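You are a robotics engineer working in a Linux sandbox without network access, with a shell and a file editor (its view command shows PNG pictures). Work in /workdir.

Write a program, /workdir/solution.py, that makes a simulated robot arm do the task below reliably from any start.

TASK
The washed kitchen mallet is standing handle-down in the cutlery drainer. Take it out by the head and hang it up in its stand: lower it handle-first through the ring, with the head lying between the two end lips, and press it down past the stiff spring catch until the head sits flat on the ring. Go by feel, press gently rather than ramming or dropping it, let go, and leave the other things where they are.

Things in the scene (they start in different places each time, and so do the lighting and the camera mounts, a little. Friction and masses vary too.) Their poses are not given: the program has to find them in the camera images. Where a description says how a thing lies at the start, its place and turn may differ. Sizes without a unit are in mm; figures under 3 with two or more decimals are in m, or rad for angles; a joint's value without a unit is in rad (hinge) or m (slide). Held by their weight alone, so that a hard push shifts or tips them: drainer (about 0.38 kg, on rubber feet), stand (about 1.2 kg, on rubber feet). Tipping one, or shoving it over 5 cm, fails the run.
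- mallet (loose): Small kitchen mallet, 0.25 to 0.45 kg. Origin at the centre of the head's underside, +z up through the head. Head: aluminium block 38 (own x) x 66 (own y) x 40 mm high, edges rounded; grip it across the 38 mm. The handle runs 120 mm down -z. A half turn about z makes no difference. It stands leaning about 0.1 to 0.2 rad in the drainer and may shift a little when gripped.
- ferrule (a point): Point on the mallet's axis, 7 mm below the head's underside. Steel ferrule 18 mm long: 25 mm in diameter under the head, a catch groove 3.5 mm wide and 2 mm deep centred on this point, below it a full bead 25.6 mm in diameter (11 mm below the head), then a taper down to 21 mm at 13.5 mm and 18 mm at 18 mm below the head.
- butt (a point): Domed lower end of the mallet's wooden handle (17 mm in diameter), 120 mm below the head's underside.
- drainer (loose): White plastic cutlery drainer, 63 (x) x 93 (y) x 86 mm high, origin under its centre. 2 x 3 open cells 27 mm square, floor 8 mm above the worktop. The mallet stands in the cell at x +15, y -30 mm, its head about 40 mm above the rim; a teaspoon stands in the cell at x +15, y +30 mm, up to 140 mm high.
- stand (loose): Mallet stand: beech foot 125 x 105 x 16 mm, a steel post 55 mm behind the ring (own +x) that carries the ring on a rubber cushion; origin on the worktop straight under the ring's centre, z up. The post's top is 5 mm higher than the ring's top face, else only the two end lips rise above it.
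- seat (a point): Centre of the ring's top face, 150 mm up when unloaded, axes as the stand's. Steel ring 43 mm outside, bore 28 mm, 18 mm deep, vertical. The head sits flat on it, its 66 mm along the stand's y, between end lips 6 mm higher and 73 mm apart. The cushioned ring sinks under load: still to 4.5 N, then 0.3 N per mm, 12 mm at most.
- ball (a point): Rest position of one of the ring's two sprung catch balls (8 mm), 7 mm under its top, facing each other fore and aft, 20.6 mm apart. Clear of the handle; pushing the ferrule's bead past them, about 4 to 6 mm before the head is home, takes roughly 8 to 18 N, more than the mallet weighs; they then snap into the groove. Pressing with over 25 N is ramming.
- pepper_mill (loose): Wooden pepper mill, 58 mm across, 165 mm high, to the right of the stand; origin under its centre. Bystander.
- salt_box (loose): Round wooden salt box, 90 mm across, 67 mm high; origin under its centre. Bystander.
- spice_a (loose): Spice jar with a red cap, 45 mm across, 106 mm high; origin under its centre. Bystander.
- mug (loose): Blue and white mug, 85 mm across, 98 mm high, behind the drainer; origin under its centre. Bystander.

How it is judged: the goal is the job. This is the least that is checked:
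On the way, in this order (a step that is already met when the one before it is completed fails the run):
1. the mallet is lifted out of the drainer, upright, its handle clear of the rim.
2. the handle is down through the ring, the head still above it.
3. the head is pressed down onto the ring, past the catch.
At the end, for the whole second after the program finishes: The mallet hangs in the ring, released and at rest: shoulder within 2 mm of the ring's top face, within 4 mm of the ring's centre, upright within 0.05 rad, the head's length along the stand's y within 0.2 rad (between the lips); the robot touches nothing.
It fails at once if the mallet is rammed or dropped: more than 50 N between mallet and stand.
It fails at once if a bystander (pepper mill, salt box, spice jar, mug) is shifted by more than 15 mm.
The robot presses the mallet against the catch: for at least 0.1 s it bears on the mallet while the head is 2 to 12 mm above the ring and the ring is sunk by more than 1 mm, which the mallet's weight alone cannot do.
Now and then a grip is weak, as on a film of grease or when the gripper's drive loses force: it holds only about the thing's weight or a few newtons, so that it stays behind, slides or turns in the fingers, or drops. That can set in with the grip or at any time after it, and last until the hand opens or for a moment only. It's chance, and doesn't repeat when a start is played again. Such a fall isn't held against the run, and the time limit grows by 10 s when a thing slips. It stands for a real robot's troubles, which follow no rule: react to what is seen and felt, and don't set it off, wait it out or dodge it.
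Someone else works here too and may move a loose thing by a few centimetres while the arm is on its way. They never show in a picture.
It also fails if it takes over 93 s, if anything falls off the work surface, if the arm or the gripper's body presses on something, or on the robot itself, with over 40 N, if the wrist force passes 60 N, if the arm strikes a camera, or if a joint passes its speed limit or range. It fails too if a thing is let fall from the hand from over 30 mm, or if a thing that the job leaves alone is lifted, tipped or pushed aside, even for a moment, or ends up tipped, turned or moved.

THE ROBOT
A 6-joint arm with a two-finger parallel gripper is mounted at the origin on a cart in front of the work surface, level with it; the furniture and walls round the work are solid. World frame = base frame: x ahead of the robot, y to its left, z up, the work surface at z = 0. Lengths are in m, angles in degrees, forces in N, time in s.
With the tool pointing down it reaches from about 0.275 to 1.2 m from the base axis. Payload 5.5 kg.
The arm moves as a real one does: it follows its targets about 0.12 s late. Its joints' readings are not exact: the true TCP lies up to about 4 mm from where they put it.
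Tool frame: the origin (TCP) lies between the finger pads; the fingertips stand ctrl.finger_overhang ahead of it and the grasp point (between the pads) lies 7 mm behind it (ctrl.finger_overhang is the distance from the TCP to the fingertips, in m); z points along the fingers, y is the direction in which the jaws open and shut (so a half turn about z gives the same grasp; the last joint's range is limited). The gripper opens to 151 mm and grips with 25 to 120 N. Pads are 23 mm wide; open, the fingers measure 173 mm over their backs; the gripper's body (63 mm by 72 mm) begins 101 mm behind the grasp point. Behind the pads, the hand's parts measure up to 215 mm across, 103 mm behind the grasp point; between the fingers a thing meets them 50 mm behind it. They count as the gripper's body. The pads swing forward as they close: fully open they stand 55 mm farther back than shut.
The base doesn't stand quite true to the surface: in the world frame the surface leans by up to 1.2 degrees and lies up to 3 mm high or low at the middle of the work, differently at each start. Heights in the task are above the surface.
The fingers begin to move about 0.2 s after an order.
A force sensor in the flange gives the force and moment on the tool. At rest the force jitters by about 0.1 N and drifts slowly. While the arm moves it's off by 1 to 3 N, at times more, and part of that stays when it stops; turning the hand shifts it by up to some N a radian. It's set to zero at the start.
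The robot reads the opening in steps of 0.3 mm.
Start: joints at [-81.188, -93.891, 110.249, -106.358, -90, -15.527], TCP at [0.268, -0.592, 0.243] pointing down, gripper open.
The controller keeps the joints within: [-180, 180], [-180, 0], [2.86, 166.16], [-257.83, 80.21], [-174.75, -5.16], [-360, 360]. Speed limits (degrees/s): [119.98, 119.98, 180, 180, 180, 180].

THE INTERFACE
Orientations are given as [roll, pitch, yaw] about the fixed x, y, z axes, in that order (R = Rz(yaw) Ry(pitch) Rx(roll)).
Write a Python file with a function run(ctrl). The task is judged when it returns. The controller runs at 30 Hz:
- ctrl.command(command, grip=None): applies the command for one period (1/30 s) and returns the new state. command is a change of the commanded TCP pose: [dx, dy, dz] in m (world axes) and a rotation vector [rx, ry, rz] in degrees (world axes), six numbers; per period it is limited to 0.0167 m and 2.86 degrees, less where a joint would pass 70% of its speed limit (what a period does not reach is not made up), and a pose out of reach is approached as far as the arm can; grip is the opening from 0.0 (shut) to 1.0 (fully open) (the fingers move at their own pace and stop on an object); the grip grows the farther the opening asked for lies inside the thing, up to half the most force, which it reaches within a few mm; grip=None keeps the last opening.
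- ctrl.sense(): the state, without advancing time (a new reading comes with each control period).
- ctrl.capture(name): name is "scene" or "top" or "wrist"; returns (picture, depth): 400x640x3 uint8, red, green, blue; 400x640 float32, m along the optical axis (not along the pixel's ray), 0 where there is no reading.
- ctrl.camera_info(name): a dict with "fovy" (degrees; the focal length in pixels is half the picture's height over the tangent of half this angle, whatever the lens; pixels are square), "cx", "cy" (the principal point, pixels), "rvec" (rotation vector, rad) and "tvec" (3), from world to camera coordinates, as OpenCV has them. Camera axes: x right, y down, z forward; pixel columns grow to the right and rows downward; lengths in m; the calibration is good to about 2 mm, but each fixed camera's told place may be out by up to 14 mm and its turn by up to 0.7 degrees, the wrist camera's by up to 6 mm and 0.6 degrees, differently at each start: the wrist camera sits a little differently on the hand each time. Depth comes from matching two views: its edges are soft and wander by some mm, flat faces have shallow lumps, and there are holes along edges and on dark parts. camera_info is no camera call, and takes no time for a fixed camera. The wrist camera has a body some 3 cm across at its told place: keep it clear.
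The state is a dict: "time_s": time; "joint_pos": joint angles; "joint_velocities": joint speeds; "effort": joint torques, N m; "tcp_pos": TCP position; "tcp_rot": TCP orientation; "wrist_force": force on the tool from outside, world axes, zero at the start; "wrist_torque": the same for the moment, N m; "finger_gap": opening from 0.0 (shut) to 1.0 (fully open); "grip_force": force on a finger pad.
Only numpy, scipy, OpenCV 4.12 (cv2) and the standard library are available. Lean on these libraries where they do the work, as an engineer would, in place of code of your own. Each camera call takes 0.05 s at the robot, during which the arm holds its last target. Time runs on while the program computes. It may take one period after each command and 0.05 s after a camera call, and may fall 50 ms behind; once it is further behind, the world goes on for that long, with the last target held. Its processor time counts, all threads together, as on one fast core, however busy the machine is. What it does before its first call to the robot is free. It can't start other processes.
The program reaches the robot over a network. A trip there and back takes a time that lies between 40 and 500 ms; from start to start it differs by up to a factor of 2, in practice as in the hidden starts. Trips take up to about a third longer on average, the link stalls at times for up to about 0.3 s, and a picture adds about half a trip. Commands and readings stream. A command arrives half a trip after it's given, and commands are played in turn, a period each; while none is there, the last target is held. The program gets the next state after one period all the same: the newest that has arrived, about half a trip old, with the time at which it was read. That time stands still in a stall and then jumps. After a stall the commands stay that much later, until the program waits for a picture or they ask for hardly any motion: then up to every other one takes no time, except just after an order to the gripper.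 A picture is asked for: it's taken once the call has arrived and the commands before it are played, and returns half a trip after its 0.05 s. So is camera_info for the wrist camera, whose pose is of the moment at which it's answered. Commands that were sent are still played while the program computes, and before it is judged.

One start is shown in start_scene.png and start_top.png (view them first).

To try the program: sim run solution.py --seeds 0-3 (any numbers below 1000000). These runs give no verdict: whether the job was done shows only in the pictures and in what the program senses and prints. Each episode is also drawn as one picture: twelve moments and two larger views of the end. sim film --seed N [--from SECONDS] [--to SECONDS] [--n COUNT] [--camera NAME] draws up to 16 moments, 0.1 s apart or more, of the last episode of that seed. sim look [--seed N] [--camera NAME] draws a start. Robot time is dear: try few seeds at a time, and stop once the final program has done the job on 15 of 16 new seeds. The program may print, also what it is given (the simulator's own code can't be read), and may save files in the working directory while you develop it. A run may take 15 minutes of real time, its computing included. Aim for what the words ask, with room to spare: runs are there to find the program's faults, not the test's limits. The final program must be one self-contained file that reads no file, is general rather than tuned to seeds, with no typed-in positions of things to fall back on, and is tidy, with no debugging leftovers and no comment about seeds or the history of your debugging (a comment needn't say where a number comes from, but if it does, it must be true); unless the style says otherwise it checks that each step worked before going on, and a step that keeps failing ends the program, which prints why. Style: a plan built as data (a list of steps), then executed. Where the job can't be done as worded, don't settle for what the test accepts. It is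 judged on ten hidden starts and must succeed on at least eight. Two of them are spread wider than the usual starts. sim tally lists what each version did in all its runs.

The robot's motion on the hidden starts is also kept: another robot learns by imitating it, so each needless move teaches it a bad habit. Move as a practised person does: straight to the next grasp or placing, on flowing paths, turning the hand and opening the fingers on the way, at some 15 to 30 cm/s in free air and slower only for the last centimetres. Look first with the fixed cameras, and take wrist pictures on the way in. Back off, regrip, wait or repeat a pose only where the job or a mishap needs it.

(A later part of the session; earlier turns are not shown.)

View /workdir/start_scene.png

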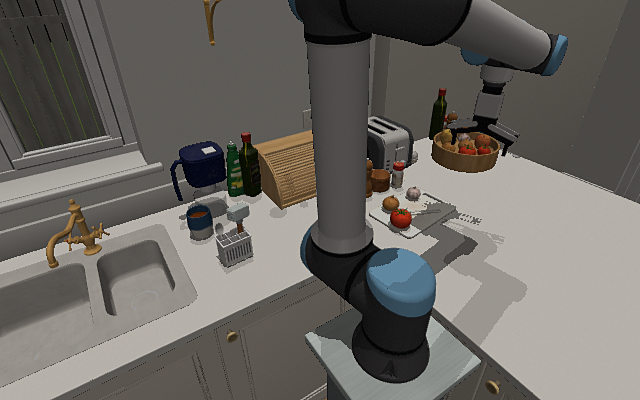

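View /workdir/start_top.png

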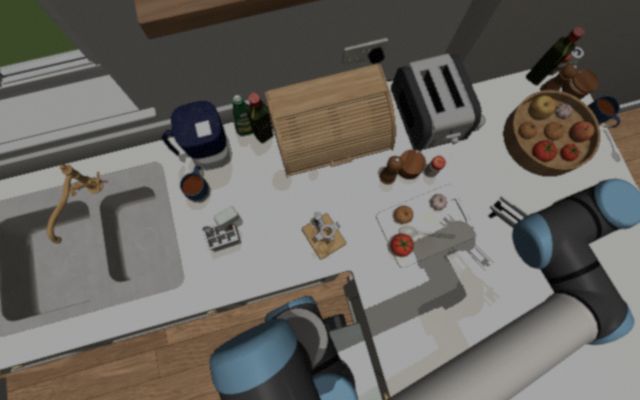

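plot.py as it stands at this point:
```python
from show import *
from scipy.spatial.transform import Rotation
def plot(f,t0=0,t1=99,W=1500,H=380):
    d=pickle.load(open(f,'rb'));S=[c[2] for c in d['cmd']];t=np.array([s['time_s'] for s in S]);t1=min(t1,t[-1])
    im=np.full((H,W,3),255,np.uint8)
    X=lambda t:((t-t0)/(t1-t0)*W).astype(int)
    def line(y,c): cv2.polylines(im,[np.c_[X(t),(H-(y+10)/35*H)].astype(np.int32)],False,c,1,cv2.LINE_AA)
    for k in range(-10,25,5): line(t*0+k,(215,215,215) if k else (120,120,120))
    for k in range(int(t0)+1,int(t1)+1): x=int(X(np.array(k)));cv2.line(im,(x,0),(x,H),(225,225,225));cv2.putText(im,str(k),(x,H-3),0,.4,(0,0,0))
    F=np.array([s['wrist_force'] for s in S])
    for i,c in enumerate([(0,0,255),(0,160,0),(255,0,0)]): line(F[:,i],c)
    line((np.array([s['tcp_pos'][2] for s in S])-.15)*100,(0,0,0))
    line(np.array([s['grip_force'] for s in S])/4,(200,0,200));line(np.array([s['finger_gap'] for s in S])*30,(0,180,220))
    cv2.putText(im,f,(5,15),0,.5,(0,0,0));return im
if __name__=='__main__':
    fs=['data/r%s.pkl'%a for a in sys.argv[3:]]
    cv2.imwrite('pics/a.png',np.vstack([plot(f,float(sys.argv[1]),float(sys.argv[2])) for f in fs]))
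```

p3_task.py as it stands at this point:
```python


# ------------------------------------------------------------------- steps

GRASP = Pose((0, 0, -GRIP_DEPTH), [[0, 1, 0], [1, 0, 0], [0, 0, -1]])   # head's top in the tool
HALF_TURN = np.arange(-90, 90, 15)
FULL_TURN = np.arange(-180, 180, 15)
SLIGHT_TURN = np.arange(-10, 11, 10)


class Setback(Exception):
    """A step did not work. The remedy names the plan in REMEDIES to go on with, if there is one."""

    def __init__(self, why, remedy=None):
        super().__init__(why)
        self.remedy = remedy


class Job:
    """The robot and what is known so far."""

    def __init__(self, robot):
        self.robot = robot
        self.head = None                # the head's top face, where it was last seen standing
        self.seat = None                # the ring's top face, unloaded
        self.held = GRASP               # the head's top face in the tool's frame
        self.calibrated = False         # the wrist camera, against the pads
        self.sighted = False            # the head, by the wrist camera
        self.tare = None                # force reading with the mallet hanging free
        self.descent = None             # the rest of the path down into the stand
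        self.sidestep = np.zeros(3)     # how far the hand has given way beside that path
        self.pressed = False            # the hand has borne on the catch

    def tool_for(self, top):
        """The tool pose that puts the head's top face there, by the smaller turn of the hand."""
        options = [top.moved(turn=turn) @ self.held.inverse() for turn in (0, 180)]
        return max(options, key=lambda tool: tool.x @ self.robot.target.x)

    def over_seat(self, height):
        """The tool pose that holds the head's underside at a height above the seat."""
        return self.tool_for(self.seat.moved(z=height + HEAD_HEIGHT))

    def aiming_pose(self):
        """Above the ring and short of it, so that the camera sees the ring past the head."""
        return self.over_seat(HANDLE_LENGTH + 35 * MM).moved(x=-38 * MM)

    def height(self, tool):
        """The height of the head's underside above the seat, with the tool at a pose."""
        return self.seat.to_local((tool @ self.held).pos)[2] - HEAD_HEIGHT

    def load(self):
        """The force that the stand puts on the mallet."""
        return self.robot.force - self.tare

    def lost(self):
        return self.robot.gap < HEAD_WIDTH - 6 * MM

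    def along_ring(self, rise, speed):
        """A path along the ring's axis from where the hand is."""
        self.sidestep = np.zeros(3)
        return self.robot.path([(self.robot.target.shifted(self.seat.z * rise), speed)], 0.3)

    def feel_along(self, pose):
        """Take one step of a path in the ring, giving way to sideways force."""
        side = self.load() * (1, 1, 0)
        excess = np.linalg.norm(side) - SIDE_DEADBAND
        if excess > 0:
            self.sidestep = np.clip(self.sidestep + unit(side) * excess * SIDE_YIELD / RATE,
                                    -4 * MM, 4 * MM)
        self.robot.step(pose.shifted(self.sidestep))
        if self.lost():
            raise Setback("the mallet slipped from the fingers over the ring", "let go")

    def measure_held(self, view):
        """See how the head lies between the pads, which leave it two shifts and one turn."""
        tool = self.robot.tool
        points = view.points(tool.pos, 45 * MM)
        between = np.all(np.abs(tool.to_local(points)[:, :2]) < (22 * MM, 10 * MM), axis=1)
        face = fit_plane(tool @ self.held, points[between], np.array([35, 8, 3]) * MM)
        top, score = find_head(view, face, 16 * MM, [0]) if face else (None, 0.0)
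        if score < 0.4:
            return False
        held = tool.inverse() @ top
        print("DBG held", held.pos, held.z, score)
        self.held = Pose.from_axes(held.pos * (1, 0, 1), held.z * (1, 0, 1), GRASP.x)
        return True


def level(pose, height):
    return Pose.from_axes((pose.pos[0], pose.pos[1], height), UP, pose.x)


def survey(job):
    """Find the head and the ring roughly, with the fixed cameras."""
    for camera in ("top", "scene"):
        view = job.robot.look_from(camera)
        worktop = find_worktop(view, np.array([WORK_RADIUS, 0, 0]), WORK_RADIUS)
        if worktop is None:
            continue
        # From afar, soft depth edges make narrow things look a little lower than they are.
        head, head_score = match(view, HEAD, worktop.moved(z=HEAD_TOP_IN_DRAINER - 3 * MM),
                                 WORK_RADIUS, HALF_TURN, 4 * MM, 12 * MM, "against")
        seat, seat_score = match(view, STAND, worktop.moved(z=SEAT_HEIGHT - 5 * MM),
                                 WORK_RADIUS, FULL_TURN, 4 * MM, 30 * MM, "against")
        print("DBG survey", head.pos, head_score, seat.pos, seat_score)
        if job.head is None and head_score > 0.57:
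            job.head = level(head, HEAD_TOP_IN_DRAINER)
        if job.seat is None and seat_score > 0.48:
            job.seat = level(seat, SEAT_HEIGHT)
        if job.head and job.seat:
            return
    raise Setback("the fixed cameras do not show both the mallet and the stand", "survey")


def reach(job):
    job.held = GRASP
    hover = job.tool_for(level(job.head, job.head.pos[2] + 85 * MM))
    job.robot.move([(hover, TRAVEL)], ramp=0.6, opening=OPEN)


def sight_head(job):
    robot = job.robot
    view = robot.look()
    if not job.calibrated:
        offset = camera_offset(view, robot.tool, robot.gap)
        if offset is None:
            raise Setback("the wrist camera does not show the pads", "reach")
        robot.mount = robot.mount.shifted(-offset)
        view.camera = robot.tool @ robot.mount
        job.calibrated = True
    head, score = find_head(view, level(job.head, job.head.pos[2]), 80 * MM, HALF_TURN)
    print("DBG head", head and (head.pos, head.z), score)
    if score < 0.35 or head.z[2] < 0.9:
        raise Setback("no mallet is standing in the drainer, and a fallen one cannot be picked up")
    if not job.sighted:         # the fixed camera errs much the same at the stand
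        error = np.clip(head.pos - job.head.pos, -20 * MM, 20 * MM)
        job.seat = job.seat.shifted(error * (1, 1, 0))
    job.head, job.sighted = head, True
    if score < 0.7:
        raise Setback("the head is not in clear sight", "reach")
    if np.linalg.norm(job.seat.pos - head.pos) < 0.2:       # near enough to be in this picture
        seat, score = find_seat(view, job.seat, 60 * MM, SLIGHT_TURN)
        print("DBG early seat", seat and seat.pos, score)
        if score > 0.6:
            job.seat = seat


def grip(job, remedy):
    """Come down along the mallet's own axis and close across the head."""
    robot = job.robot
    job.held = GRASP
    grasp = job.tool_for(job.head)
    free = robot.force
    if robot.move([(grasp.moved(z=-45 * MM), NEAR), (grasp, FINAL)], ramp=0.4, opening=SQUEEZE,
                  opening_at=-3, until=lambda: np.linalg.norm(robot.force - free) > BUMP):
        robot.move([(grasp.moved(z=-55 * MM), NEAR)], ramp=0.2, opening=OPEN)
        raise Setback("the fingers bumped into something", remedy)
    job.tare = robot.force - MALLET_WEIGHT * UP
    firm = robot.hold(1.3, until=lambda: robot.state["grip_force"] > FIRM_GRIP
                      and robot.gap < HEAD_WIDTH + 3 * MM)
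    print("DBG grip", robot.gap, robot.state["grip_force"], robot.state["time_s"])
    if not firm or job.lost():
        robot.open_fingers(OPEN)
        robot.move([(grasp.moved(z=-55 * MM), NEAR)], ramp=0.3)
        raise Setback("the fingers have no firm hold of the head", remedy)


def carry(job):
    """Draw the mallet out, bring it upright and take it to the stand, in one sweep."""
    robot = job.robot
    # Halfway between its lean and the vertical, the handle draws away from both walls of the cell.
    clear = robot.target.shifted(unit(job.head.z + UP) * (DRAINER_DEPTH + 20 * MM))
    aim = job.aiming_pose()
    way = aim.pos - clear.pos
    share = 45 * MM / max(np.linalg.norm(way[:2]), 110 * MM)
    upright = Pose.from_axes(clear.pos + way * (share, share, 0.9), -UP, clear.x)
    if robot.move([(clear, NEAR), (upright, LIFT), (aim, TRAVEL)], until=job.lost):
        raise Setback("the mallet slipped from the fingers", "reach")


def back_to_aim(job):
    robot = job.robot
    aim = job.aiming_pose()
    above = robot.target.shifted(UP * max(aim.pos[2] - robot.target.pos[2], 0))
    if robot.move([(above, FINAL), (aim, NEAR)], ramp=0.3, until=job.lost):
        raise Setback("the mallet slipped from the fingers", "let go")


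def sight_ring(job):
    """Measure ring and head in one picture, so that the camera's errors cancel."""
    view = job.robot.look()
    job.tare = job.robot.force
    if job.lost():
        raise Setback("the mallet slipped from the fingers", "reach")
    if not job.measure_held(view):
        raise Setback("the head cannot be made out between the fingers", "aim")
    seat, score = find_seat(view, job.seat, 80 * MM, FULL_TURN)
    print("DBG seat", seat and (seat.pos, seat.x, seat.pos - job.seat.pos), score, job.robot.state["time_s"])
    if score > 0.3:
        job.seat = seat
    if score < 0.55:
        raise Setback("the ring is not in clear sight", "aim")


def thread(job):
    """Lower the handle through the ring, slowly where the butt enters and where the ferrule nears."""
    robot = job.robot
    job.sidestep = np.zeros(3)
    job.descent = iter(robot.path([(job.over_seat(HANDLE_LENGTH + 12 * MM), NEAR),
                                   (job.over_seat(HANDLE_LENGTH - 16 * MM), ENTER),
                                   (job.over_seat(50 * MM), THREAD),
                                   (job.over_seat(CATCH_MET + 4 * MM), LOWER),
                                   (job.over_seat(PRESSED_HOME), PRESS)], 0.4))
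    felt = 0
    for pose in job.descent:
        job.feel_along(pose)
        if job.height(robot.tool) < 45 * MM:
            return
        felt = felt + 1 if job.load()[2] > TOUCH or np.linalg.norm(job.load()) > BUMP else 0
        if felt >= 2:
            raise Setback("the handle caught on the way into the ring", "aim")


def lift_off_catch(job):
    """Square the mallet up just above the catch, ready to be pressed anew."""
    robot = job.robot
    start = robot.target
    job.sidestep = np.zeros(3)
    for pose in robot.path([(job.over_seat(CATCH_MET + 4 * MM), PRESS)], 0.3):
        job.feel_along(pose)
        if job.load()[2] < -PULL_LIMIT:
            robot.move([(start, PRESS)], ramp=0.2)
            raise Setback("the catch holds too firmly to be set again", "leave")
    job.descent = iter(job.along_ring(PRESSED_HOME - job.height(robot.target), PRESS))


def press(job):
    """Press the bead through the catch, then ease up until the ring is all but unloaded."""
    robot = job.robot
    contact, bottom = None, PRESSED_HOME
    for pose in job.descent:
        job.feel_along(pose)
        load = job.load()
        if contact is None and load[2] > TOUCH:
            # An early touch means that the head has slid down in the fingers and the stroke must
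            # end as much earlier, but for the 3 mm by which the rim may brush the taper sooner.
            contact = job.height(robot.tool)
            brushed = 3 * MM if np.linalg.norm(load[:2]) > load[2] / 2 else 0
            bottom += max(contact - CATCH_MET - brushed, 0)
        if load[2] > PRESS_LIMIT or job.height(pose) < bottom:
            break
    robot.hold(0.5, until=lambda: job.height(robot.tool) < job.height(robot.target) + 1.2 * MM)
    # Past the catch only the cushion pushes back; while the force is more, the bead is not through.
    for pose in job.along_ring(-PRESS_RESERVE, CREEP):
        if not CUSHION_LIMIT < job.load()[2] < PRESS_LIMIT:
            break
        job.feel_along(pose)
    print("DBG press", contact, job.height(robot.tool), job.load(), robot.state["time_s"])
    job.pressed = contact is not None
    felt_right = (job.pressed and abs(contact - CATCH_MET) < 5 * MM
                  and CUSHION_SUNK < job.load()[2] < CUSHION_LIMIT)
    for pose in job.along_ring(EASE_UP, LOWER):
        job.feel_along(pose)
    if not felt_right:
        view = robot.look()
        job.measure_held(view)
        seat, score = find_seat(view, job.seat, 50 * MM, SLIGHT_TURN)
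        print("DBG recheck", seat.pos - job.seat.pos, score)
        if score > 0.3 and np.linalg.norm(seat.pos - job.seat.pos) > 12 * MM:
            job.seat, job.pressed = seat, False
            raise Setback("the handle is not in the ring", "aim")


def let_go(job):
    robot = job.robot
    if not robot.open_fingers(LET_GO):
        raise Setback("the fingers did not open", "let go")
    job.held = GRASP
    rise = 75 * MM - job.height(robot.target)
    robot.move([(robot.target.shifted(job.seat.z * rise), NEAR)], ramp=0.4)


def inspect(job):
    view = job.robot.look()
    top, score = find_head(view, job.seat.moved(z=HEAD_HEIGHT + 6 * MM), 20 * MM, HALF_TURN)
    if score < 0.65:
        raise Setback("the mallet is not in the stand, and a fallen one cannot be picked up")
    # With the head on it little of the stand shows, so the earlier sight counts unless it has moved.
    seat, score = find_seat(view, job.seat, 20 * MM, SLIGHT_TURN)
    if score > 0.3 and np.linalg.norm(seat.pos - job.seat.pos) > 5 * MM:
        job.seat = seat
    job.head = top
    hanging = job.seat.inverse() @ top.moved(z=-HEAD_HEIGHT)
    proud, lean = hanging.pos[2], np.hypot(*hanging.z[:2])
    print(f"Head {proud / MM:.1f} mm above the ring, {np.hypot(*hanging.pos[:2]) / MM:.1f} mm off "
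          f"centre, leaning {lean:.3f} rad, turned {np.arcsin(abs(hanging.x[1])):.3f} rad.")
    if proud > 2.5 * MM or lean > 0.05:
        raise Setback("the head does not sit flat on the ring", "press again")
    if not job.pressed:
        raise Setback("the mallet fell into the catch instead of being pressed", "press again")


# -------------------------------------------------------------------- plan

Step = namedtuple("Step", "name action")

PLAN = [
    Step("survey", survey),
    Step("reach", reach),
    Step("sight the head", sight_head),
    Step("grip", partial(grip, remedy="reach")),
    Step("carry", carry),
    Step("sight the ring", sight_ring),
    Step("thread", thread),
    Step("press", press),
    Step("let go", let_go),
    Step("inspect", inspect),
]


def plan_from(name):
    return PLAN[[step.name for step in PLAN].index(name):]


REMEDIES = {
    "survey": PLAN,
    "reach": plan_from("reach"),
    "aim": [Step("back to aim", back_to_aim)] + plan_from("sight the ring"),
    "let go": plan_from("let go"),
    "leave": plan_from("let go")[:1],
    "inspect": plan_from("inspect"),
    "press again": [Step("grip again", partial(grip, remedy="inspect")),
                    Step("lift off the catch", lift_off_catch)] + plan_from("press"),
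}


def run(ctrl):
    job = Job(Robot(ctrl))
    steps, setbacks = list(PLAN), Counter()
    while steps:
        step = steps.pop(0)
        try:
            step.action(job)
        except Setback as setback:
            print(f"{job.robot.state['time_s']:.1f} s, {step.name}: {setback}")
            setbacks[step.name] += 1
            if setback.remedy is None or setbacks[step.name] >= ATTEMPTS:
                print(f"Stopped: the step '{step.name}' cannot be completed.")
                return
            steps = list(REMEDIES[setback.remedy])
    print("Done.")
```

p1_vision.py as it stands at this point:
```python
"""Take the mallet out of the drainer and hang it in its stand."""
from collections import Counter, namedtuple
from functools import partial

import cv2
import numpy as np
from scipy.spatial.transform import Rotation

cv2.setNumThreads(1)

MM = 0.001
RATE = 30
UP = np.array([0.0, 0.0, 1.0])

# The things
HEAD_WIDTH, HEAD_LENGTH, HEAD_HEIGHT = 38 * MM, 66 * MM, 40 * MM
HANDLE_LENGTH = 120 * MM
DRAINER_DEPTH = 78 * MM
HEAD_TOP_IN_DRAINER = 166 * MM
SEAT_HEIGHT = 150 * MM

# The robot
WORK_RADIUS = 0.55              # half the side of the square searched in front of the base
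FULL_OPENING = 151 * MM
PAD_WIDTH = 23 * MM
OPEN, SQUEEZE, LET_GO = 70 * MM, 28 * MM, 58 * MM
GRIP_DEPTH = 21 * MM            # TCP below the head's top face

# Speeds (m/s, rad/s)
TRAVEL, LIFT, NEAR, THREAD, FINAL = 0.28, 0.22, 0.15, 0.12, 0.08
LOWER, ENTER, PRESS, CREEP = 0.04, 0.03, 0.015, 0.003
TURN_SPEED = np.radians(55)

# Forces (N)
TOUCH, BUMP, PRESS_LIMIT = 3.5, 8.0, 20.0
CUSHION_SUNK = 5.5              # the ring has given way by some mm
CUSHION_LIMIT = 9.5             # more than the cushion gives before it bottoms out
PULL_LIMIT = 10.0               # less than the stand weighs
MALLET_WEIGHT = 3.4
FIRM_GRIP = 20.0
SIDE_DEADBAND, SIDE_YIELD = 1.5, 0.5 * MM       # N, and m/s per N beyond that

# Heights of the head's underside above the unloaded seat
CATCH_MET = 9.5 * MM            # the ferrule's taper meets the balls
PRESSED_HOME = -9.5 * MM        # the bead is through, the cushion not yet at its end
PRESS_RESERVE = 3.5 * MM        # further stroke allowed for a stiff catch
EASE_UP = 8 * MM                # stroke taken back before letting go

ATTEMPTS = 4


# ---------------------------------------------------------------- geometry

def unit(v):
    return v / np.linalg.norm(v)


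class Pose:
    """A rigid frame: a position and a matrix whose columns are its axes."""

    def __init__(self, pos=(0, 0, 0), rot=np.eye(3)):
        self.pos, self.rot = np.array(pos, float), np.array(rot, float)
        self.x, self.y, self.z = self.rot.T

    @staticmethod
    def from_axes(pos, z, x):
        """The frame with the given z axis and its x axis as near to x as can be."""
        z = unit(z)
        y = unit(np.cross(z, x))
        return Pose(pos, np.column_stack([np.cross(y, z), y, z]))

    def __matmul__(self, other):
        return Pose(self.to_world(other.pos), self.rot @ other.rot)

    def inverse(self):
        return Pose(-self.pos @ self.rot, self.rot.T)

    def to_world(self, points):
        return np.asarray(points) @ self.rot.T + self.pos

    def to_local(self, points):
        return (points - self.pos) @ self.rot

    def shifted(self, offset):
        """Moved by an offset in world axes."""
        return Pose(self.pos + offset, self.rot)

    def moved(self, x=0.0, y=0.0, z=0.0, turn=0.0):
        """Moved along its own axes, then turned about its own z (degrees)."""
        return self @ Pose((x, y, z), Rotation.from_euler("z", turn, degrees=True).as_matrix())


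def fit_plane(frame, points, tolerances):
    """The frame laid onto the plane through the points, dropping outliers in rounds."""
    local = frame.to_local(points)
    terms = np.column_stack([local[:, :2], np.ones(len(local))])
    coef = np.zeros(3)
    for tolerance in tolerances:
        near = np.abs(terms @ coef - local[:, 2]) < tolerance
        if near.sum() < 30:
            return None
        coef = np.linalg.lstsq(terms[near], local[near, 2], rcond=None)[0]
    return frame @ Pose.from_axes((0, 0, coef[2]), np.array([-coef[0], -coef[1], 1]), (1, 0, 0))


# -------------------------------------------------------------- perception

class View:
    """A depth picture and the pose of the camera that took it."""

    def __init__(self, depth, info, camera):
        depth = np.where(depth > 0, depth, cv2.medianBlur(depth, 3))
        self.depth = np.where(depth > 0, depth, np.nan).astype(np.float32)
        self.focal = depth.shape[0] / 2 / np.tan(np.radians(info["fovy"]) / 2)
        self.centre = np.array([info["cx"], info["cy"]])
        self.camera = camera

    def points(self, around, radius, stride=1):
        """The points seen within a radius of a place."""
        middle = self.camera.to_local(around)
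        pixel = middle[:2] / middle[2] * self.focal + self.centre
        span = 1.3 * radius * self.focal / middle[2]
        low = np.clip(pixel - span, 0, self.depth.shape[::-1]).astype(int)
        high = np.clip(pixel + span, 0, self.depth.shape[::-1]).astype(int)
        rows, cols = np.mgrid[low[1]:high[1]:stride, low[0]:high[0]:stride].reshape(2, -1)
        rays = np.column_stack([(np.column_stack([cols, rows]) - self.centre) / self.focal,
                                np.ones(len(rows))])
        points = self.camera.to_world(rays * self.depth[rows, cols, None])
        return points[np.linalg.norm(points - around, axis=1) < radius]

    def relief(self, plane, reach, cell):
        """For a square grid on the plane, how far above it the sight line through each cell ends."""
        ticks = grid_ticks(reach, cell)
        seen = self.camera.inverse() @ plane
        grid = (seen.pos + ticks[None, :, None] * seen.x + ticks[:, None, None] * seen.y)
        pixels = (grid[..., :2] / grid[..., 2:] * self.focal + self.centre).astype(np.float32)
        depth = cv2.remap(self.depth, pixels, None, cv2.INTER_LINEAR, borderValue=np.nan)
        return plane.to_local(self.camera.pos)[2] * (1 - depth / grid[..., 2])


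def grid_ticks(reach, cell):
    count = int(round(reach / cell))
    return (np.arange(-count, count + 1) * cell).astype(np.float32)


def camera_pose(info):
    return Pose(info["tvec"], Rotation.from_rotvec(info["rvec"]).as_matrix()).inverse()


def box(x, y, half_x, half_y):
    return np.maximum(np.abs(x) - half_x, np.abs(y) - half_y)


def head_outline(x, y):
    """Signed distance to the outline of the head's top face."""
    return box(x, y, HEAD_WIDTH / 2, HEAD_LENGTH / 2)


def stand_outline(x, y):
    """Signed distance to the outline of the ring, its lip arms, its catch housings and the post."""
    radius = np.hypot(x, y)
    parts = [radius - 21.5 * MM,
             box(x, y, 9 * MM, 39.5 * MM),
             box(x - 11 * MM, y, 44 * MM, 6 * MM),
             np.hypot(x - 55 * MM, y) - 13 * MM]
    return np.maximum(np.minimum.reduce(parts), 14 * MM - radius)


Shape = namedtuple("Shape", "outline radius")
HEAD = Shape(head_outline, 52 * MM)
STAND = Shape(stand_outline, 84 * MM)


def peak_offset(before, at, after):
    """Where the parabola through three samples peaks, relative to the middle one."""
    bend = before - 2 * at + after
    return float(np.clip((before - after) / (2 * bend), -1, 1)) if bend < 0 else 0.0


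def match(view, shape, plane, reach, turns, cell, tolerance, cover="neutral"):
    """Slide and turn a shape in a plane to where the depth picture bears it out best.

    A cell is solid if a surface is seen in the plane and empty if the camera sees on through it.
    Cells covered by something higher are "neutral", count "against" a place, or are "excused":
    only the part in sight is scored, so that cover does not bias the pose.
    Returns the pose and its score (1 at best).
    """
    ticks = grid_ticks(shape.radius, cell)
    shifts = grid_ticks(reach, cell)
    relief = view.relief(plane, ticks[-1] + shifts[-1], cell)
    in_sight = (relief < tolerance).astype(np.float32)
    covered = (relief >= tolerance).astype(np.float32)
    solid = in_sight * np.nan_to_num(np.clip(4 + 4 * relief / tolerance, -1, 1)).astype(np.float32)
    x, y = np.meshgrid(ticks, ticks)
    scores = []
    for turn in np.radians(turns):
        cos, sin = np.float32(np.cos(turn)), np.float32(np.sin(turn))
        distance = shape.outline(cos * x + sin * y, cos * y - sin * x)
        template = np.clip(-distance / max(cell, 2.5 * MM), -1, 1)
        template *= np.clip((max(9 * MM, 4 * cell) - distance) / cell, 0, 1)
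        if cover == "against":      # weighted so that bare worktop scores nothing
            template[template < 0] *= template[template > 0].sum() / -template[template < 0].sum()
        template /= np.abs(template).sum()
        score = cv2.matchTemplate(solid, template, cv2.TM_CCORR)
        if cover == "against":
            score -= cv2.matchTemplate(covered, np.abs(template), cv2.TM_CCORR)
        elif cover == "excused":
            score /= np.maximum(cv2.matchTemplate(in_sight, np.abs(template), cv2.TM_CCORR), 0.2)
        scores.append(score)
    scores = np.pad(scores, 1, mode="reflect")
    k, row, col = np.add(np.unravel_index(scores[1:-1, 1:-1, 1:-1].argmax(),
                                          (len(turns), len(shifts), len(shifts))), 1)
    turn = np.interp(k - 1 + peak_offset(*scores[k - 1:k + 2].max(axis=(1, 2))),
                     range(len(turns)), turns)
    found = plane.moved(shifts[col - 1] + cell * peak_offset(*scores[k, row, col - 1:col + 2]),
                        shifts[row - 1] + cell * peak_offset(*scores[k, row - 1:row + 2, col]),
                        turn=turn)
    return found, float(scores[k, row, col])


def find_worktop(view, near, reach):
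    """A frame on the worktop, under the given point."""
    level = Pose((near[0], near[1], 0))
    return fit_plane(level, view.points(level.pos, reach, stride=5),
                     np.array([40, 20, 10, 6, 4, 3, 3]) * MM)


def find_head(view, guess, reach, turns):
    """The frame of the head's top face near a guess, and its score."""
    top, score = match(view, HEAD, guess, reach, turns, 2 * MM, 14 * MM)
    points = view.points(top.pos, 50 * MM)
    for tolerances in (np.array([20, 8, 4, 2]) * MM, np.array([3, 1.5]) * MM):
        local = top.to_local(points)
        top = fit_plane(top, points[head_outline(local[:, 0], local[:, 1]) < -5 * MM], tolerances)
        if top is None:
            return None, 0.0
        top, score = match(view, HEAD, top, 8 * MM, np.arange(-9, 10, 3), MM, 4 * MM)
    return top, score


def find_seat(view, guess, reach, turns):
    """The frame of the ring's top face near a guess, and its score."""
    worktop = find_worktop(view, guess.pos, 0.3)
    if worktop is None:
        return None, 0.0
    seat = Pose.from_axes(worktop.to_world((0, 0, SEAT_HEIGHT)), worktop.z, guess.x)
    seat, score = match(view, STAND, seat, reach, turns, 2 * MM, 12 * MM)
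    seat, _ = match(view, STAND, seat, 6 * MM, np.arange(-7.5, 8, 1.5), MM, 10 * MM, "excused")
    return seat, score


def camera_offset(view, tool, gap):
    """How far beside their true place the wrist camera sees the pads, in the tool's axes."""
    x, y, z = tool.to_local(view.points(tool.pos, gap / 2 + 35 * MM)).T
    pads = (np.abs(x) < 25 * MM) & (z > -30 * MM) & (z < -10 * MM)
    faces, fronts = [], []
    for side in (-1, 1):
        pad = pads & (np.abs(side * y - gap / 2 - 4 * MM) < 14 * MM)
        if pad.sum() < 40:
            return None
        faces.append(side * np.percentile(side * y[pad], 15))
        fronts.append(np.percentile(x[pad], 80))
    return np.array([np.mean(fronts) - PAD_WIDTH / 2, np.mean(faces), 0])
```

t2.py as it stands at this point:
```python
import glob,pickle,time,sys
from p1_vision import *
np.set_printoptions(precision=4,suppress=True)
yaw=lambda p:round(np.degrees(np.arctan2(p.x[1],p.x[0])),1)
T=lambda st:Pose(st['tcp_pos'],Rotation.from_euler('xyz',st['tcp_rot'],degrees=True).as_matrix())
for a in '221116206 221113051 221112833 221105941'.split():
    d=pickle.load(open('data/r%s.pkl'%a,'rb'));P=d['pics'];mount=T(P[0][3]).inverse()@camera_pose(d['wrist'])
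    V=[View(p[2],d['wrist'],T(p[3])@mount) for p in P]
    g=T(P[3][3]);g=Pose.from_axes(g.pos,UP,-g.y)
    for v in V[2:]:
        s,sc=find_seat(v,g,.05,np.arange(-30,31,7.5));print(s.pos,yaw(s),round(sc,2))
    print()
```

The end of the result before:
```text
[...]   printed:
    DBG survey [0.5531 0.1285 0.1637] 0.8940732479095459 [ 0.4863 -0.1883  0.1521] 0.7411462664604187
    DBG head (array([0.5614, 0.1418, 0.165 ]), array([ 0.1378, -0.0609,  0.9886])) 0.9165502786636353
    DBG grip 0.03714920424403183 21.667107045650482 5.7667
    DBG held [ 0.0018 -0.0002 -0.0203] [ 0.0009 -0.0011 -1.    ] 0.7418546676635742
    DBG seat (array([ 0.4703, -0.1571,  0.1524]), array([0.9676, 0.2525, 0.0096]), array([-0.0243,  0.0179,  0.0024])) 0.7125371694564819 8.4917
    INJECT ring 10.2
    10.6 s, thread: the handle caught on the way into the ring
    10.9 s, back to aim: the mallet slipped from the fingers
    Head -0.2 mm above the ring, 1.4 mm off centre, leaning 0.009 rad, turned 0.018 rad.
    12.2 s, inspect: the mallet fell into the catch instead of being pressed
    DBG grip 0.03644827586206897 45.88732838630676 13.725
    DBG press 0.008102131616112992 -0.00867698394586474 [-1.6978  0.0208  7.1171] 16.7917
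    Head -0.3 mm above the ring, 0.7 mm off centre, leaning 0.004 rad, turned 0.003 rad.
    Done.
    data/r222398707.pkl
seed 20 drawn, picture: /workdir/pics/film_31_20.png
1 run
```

```bash
cd /workdir; python3 plot.py 8 99 222270815 222220985; sim film --seed 18 --from 9.4 --to 15.2 --n 16 --camera wrist
```

View /workdir/pics/a.png

View /workdir/pics/part_0_18.png

```text
picture: /workdir/pics/part_1_18.png
```

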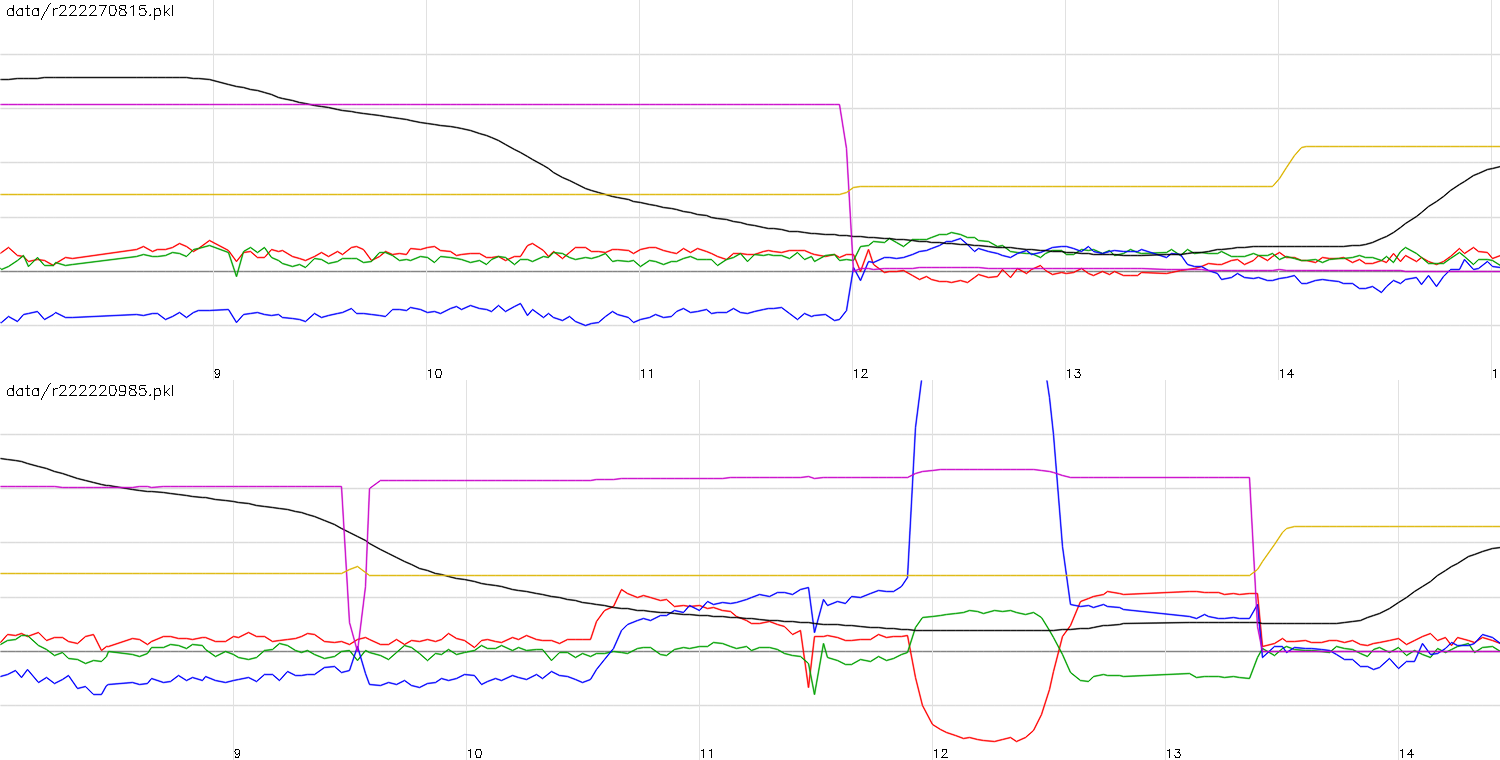

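```text
The path /workdir/pics/part_0_18.png does not exist. Please provide a valid path.
```

View /workdir/pics/part_1_18.png

View /workdir/pics/film_30_19.png

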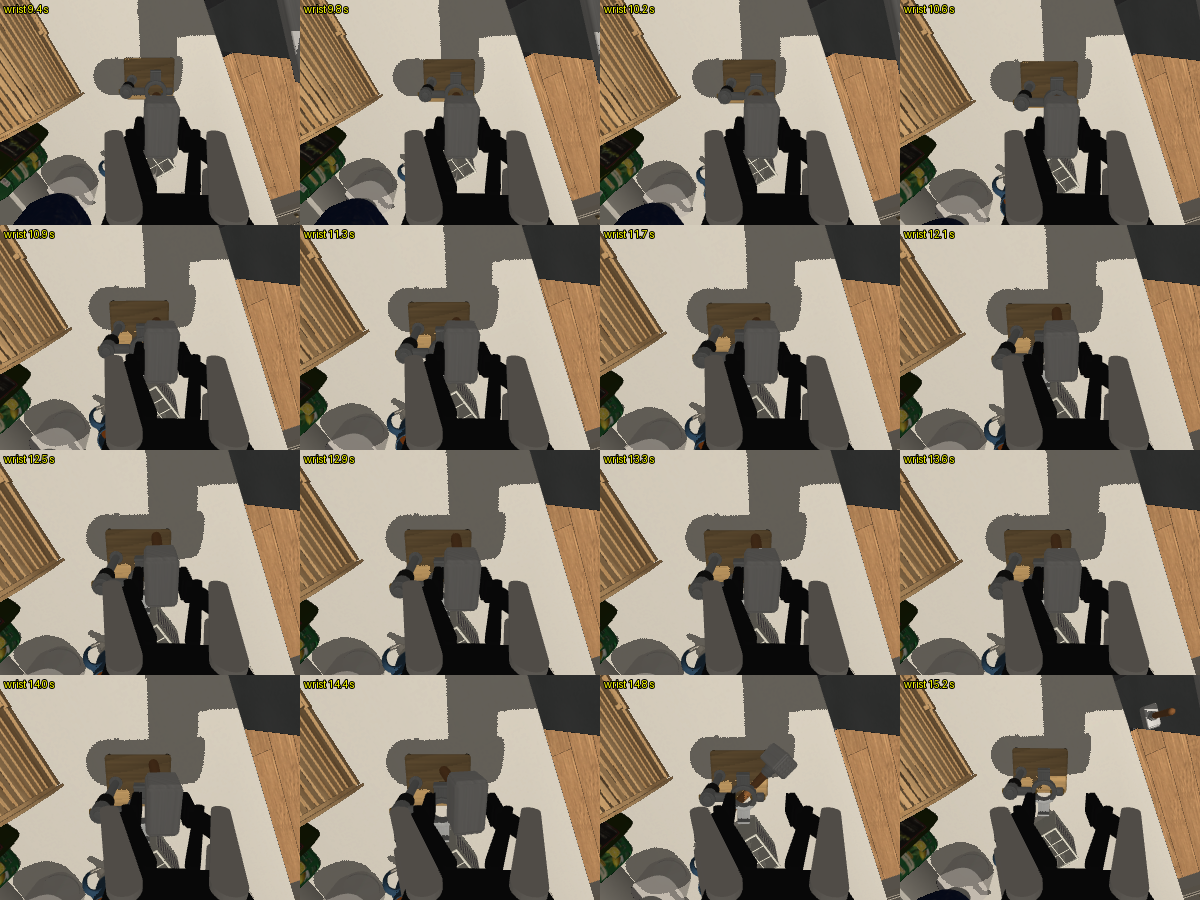

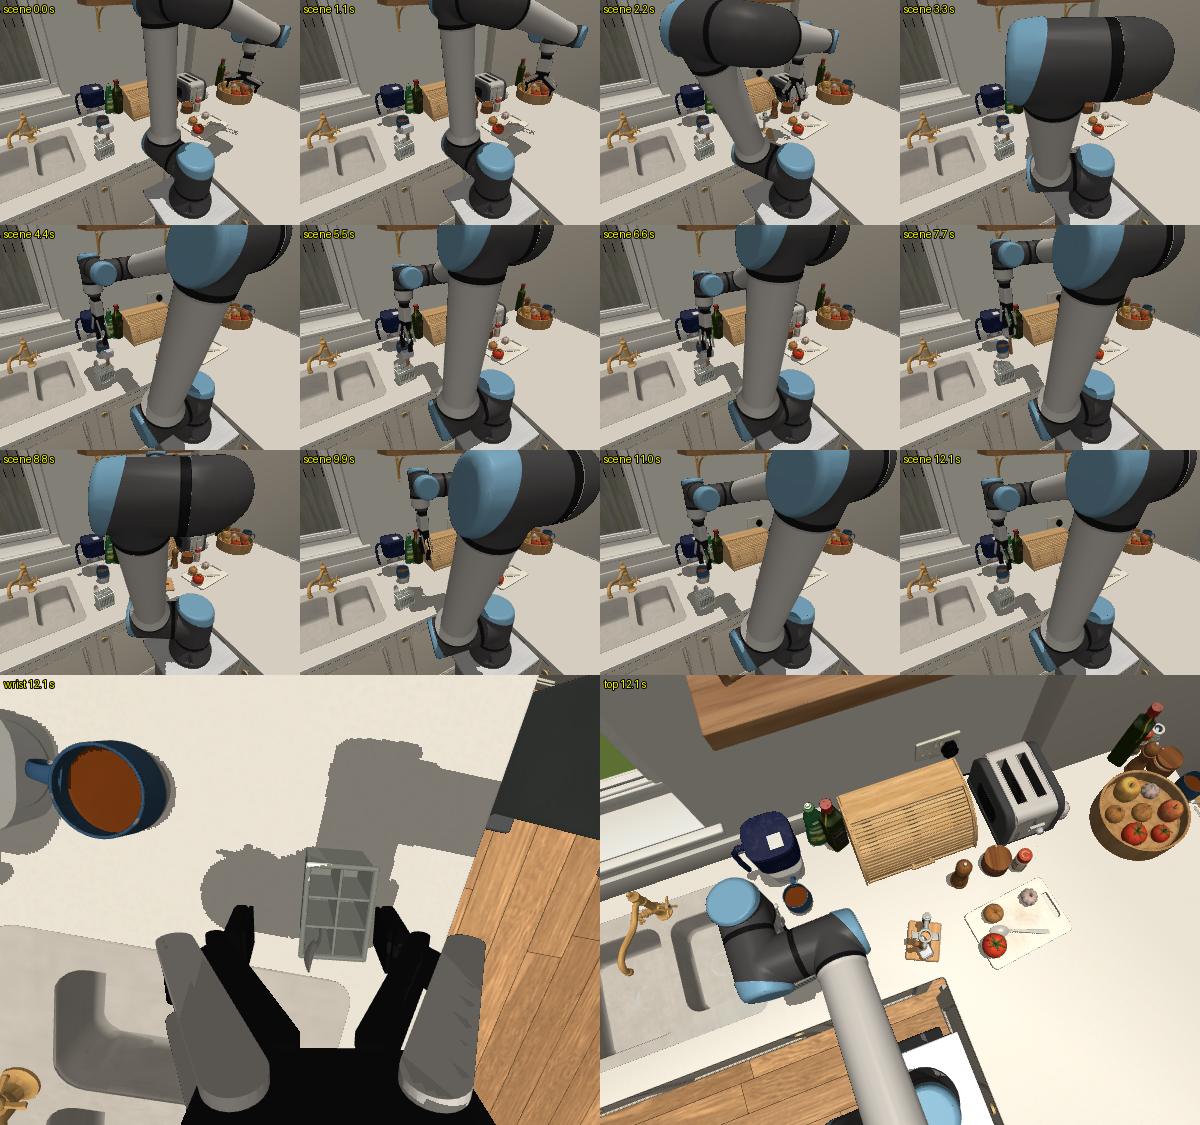

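```bash
cd /workdir; python3 - <<'E'
def rep(s,a,b):
    assert s.count(a)==1,a
    return s.replace(a,b)
s=open('p3_task.py').read()
s=rep(s,'''        self.descent = None             # the rest of the path down into the stand
        self.sidestep = np.zeros(3)     # how far the hand has given way beside that path
''','')
a=s.index("    def along_ring");b=s.index("    def measure_held")
s=s[:a]+'''    def along_ring(self, rise):
        """The commanded pose, moved up the ring's axis."""
        return self.robot.target.shifted(self.seat.z * rise)

    def feel_along(self, legs, ramp, until=None):
        """Move in the ring, giving way to sideways force; True if the condition cut it short."""
        sidestep = np.zeros(3)
        for pose in self.robot.path(legs, ramp):
            side = self.load() * (1, 1, 0)
            excess = np.linalg.norm(side) - SIDE_DEADBAND
            if excess > 0:
                sidestep = np.clip(sidestep + unit(side) * excess * SIDE_YIELD / RATE, -4 * MM, 4 * MM)
            self.robot.step(pose.shifted(sidestep))
            if self.lost():
                raise Setback("the mallet slipped from the fingers over the ring", "let go")
            if until and until():
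                return True
        return False

'''+s[b:]
a=s.index("def back_to_aim");b=s.index("def sight_ring")
s=s[:a]+'''def back_to_aim(job):
    aim = job.aiming_pose()
    above = job.along_ring(max(aim.pos[2] - job.robot.target.pos[2], 0))
    if job.robot.move([(above, THREAD), (aim, NEAR)], ramp=0.3, until=job.lost):
        raise Setback("the mallet slipped from the fingers over the ring", "let go")


'''+s[b:]
a=s.index("def thread");b=s.index("def let_go")
s=s[:a]+'''def thread(job):
    """Lower the handle through the ring, slowly while the butt enters, down to the ferrule."""
    loads = []

    def caught():
        loads.append(job.load())
        return (job.height(job.robot.tool) > 45 * MM and len(loads) > 1 and
                all(load[2] > TOUCH or np.linalg.norm(load) > BUMP for load in loads[-2:]))

    if job.feel_along([(job.over_seat(HANDLE_LENGTH + 12 * MM), NEAR),
                       (job.over_seat(HANDLE_LENGTH - 16 * MM), ENTER),
                       (job.over_seat(THREADED), THREAD)], 0.4, until=caught):
        raise Setback("the handle caught on the way into the ring", "aim")


def check_threaded(job):
    """Make sure that the ring is round the handle, and see whether the head has slid."""
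    view = job.robot.look()
    if job.lost() or not job.measure_held(view):
        raise Setback("the head is no longer well between the fingers", "let go")
    seat, score = find_seat(view, job.seat, 50 * MM, SLIGHT_TURN)
    print("DBG check", seat.pos - job.seat.pos, score, job.load(), job.robot.state["time_s"])
    if score < 0.25 or np.linalg.norm(seat.pos - job.seat.pos) > 8 * MM:
        if score > 0.35:
            job.seat = seat
        job.pressed = False
        raise Setback("the ring is not round the handle", "aim")


def lift_off_catch(job):
    """Square the mallet up just above the catch, ready to be pressed anew."""
    start = job.robot.target
    if job.feel_along([(job.over_seat(CATCH_MET + 4 * MM), PRESS)], 0.3,
                      until=lambda: job.load()[2] < -PULL_LIMIT):
        job.robot.move([(start, PRESS)], ramp=0.2)
        raise Setback("the catch holds too firmly to be set again", "leave")


def press(job):
    """Press the bead through the catch, then ease up until the ring is all but unloaded."""
    robot = job.robot
    touches = []

    def touched_early():
        return bool(touches) and touches[0] > CATCH_MET + 2 * MM

    def must_stop():
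        if job.load()[2] > TOUCH:
            touches.append(job.height(robot.tool))
        return touched_early() or job.load()[2] > PRESS_LIMIT

    # Should the head have turned in the fingers, it is set upright before it goes down.
    height = job.height(robot.target)
    legs = [(job.over_seat(height), LOWER)] if (robot.target @ job.held).z @ job.seat.z < 0.9997 else []
    start = legs[0][0] if legs else robot.target
    legs.append((start.shifted(job.seat.z * (PRESSED_HOME - height)), PRESS))
    job.feel_along(legs, 0.3, until=must_stop)
    if touched_early():         # the head may have slid down, which would make the stroke too long
        raise Setback("the mallet met the stand early", "check")
    robot.hold(0.5, until=lambda: job.height(robot.tool) < job.height(robot.target) + 1.2 * MM)

    # Past the catch only the cushion pushes back; while the force is more, the bead is not through.
    def on_catch():
        return CUSHION_LIMIT < job.load()[2] < PRESS_LIMIT

    if on_catch():
        job.feel_along([(job.along_ring(-PRESS_RESERVE), CREEP)], 0.1, until=lambda: not on_catch())
    print("DBG press", touches[:1], job.height(robot.tool), job.load(), robot.state["time_s"])
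    job.pressed = bool(touches)
    felt_right = (job.pressed and touches[0] > CATCH_MET - 5 * MM
                  and CUSHION_SUNK < job.load()[2] < CUSHION_LIMIT)
    job.feel_along([(job.along_ring(EASE_UP), LOWER)], 0.3)
    if not felt_right:
        check_threaded(job)


'''+s[b:]
s=rep(s,'''    rise = 75 * MM - job.height(robot.target)
    robot.move([(robot.target.shifted(job.seat.z * rise), NEAR)], ramp=0.4)''','''    robot.move([(job.along_ring(75 * MM - job.height(robot.target)), NEAR)], ramp=0.4)''')
s=rep(s,'''    Step("press", press),''','''    Step("check the threading", check_threaded),
    Step("press", press),''')
s=rep(s,'''    "let go": plan''','''    "check": plan_from("check the threading"),
    "let go": plan''')
s=rep(s,'''    legs = [(job.over_seat(height), LOWER)] if (robot.target @ job.held).z @ job.seat.z < 0.9997 else []
    start = legs[0][0] if legs else robot.target
    legs.append((start.shifted(job.seat.z * (PRESSED_HOME - height)), PRESS))
    job.feel_along(legs, 0.3, until=must_stop)
''','''    lean = np.linalg.norm(np.cross((robot.target @ job.held).z, job.seat.z))
    start = job.over_seat(height) if lean > 0.025 else robot.target
    home = start.shifted(job.seat.z * (PRESSED_HOME - height))
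    job.feel_along([(start, LOWER), (home, PRESS)], 0.3, until=must_stop)
''')
open('p3_task.py','w').write(s)
s=open('p1_vision.py').read()
s=rep(s,"CATCH_MET = 9.5","THREADED = 18 * MM              # the ferrule's lower end is level with the ring's top\nCATCH_MET = 9.5")
open('p1_vision.py','w').write(s)
E
python3 - <<'E'
import pickle,numpy as np
for f,t,st in (('221105941',2.0,(.435,-.124)),('221856012',2.7,(.583,-.037)),('222054783',2.3,(.523,-.112)),('222270815',10.9,(.492,-.016)),('222398707',2.0,(.494,-.175))):
    S=[c[2] for c in pickle.load(open('data/r%s.pkl'%f,'rb'))['cmd']];s=min(S,key=lambda s:abs(s['time_s']-t));p=s['tcp_pos']
    print(p.round(3),np.linalg.norm(p-[*st,0]).round(3),np.linalg.norm(p-[*st,.15]).round(3))
E
mk(){ (cat p1_vision.py p2_motion.py p3_task.py; sed "s/MODE/'$1'/" inject.py; cat logwrap.py) > dev_$1.py; }
mk none; mk late; mk press; sim run dev_none.py --seeds 18; sim run dev_late.py --seeds 17; sim run dev_press.py --seeds 14
```

```text
[ 0.377 -0.271  0.236] 0.284 0.18
[ 0.5   -0.152  0.235] 0.274 0.165
[ 0.424 -0.227  0.235] 0.28 0.174
[ 0.492 -0.014  0.218] 0.218 0.068
[ 0.388 -0.29   0.238] 0.285 0.18
seed 18: ran (21.4 s, 0.18 s of it while the program computed)
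  peaks (forces smoothed over 0.04 s; joint_speed as a share of its limit): {'wrist_N': 5.48, 'joint_speed': 0.28}; upsets: ['stand was moved 35 mm at 10.7 s']
  printed:
    DBG survey [0.6074 0.1238 0.1597] 0.764459490776062 [ 0.4959 -0.0092  0.1384] 0.7482476234436035
    DBG head (array([0.6094, 0.1172, 0.1721]), array([ 0.1518, -0.077 ,  0.9854])) 0.909732460975647
    DBG early seat [ 0.4938 -0.0126  0.1548] 0.7882916331291199
    DBG grip 0.035747347480106106 61.868895292282104 5.9083
    DBG held [ 0.0025  0.     -0.0205] [-0.0005  0.0045 -1.    ] 0.7338747382164001
    DBG seat (array([ 0.4917, -0.0161,  0.1549]), array([ 0.9012, -0.4334,  0.0088]), array([-0.0021, -0.0034,  0.0001])) 0.8643110394477844 8.55
    DBG held [ 0.0027  0.0004 -0.0205] [-0.0004  0.0037 -1.    ] 0.7526999115943909
    DBG check [0.0293 0.0132 0.0001] 0.2773406505584717 [-0.1106 -0.5244 -0.0934] 11.1917
    11.2 s, check the threading: the ring is not round the handle
    DBG held [ 0.0025  0.0001 -0.0205] [-0.0008  0.0046 -1.    ] 0.7343675494194031
    DBG seat (array([0.5223, 0.0007, 0.1554]), array([ 0.9001, -0.4355,  0.0086]), array([0.0306, 0.0167, 0.0005])) 0.7663635015487671 13.1917
    DBG held [ 0.0029  0.0005 -0.0205] [-0.0029  0.008  -1.    ] 0.7513903379440308
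    DBG check [-0.0008 -0.0029 -0.0008] 0.46309542655944824 [-0.0256  0.3705  0.117 ] 15.8083
    DBG press [np.float64(0.007412786395709331)] -0.008450109662028568 [ 1.1399 -0.8036  7.243 ] 17.975
    Head -0.0 mm above the ring, 1.3 mm off centre, leaning 0.007 rad, turned 0.001 rad.
    Done.
    data/r222557909.pkl
seed 18 drawn, picture: /workdir/pics/film_32_18.png
1 run
seed 17: ran (15.43 s, 0.3 s of it while the program computed)
  peaks (forces smoothed over 0.04 s; joint_speed as a share of its limit): {'wrist_N': 6.02, 'joint_speed': 0.32}
  printed:
    DBG survey [0.4378 0.0793 0.1663] 0.8468483686447144 [ 0.4854 -0.0515  0.1459] 0.6888151168823242
    DBG head (array([0.456 , 0.0696, 0.1714]), array([ 0.1429, -0.1426,  0.9794])) 0.856037974357605
    DBG early seat [ 0.5008 -0.0577  0.1537] 0.6638451218605042
    DBG grip 0.03609781167108753 60.76023786739029 5.475
    DBG held [ 0.0029 -0.0003 -0.0206] [ 0.0012  0.0022 -1.    ] 0.7466661334037781
    DBG seat (array([ 0.5021, -0.0596,  0.1541]), array([ 0.9938, -0.1108, -0.0061]), array([ 0.0013, -0.0019,  0.0004])) 0.8425929546356201 7.575
    INJECT late 9.0667
    DBG held [ 0.003   0.0003 -0.0123] [ 0.0106 -0.0009 -0.9999] 0.7486380338668823
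    DBG check [ 0.0008 -0.0007 -0.0005] 0.42255380749702454 [2.3312 0.0893 1.2828] 10.275
    DBG press [np.float64(0.008269101257626504)] -0.008344239985747091 [ 0.7401 -0.2852  7.3377] 11.9583
    Head 0.6 mm above the ring, 1.8 mm off centre, leaning 0.011 rad, turned 0.002 rad.
    Done.
    data/r222613104.pkl
seed 17 drawn, picture: /workdir/pics/film_33_17.png
1 run
seed 14: ran (24.6 s, 0.17 s of it while the program computed)
  peaks (forces smoothed over 0.04 s; joint_speed as a share of its limit): {'wrist_N': 5.87, 'joint_speed': 0.36}
  printed:
    DBG survey [0.4511 0.2605 0.1587] 0.822972297668457 [ 0.5219 -0.0787  0.1439] 0.7759466171264648
    DBG head (array([0.4605, 0.2458, 0.1591]), array([ 0.1712, -0.1012,  0.98  ])) 0.9229374527931213
    DBG grip 0.03609781167108753 60.94856471992898 6.275
    DBG held [ 0.0006 -0.0001 -0.0187] [ 0.0006  0.0064 -1.    ] 0.7346840500831604
    DBG seat (array([ 0.5254, -0.0911,  0.1463]), array([0.9839, 0.1787, 0.0088]), array([-0.0059,  0.0022, -0.0037])) 0.7875193953514099 9.1
    INJECT press 11.5333
    DBG held [ 0.0012 -0.     -0.0186] [-0.0009  0.0042 -1.    ] 0.7639464735984802
    DBG check [-0.0002 -0.0004  0.0005] 0.42584168910980225 [ 0.0142 -0.2403 -0.2421] 11.8333
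    12.0 s, press: the mallet met the stand early
    DBG held [ 0.0061 -0.0005 -0.0101] [ 0.0876 -0.019  -0.996 ] 0.7660995125770569
    DBG check [ 0.0001 -0.0004  0.0006] 0.39006519317626953 [ 0.2496 -0.3723  3.7137] 12.3667
    DBG press [np.float64(0.00882863738036329)] -0.008418707575490902 [-0.0018 -0.1582  4.3139] 14.0417
    DBG held [ 0.0149 -0.0008 -0.0192] [ 0.242  -0.029  -0.9698] 0.7844974398612976
    DBG check [-0.0006 -0.0002  0.0006] 0.3460819721221924 [ 0.143  -0.1795  3.5397] 14.9167
    Head 8.7 mm above the ring, 1.2 mm off centre, leaning 0.154 rad, turned 0.010 rad.
    16.6 s, inspect: the head does not sit flat on the ring
    DBG grip 0.03644827586206897 51.30840182304382 18.2083
    DBG press [np.float64(0.009210527802192253)] -0.008542387767596298 [-1.6135  1.0306  7.7439] 20.9667
    Head 1.7 mm above the ring, 1.2 mm off centre, leaning 0.004 rad, turned 0.004 rad.
    Done.
    data/r222684697.pkl
seed 14 drawn, picture: /workdir/pics/film_34_14.png
1 run
```

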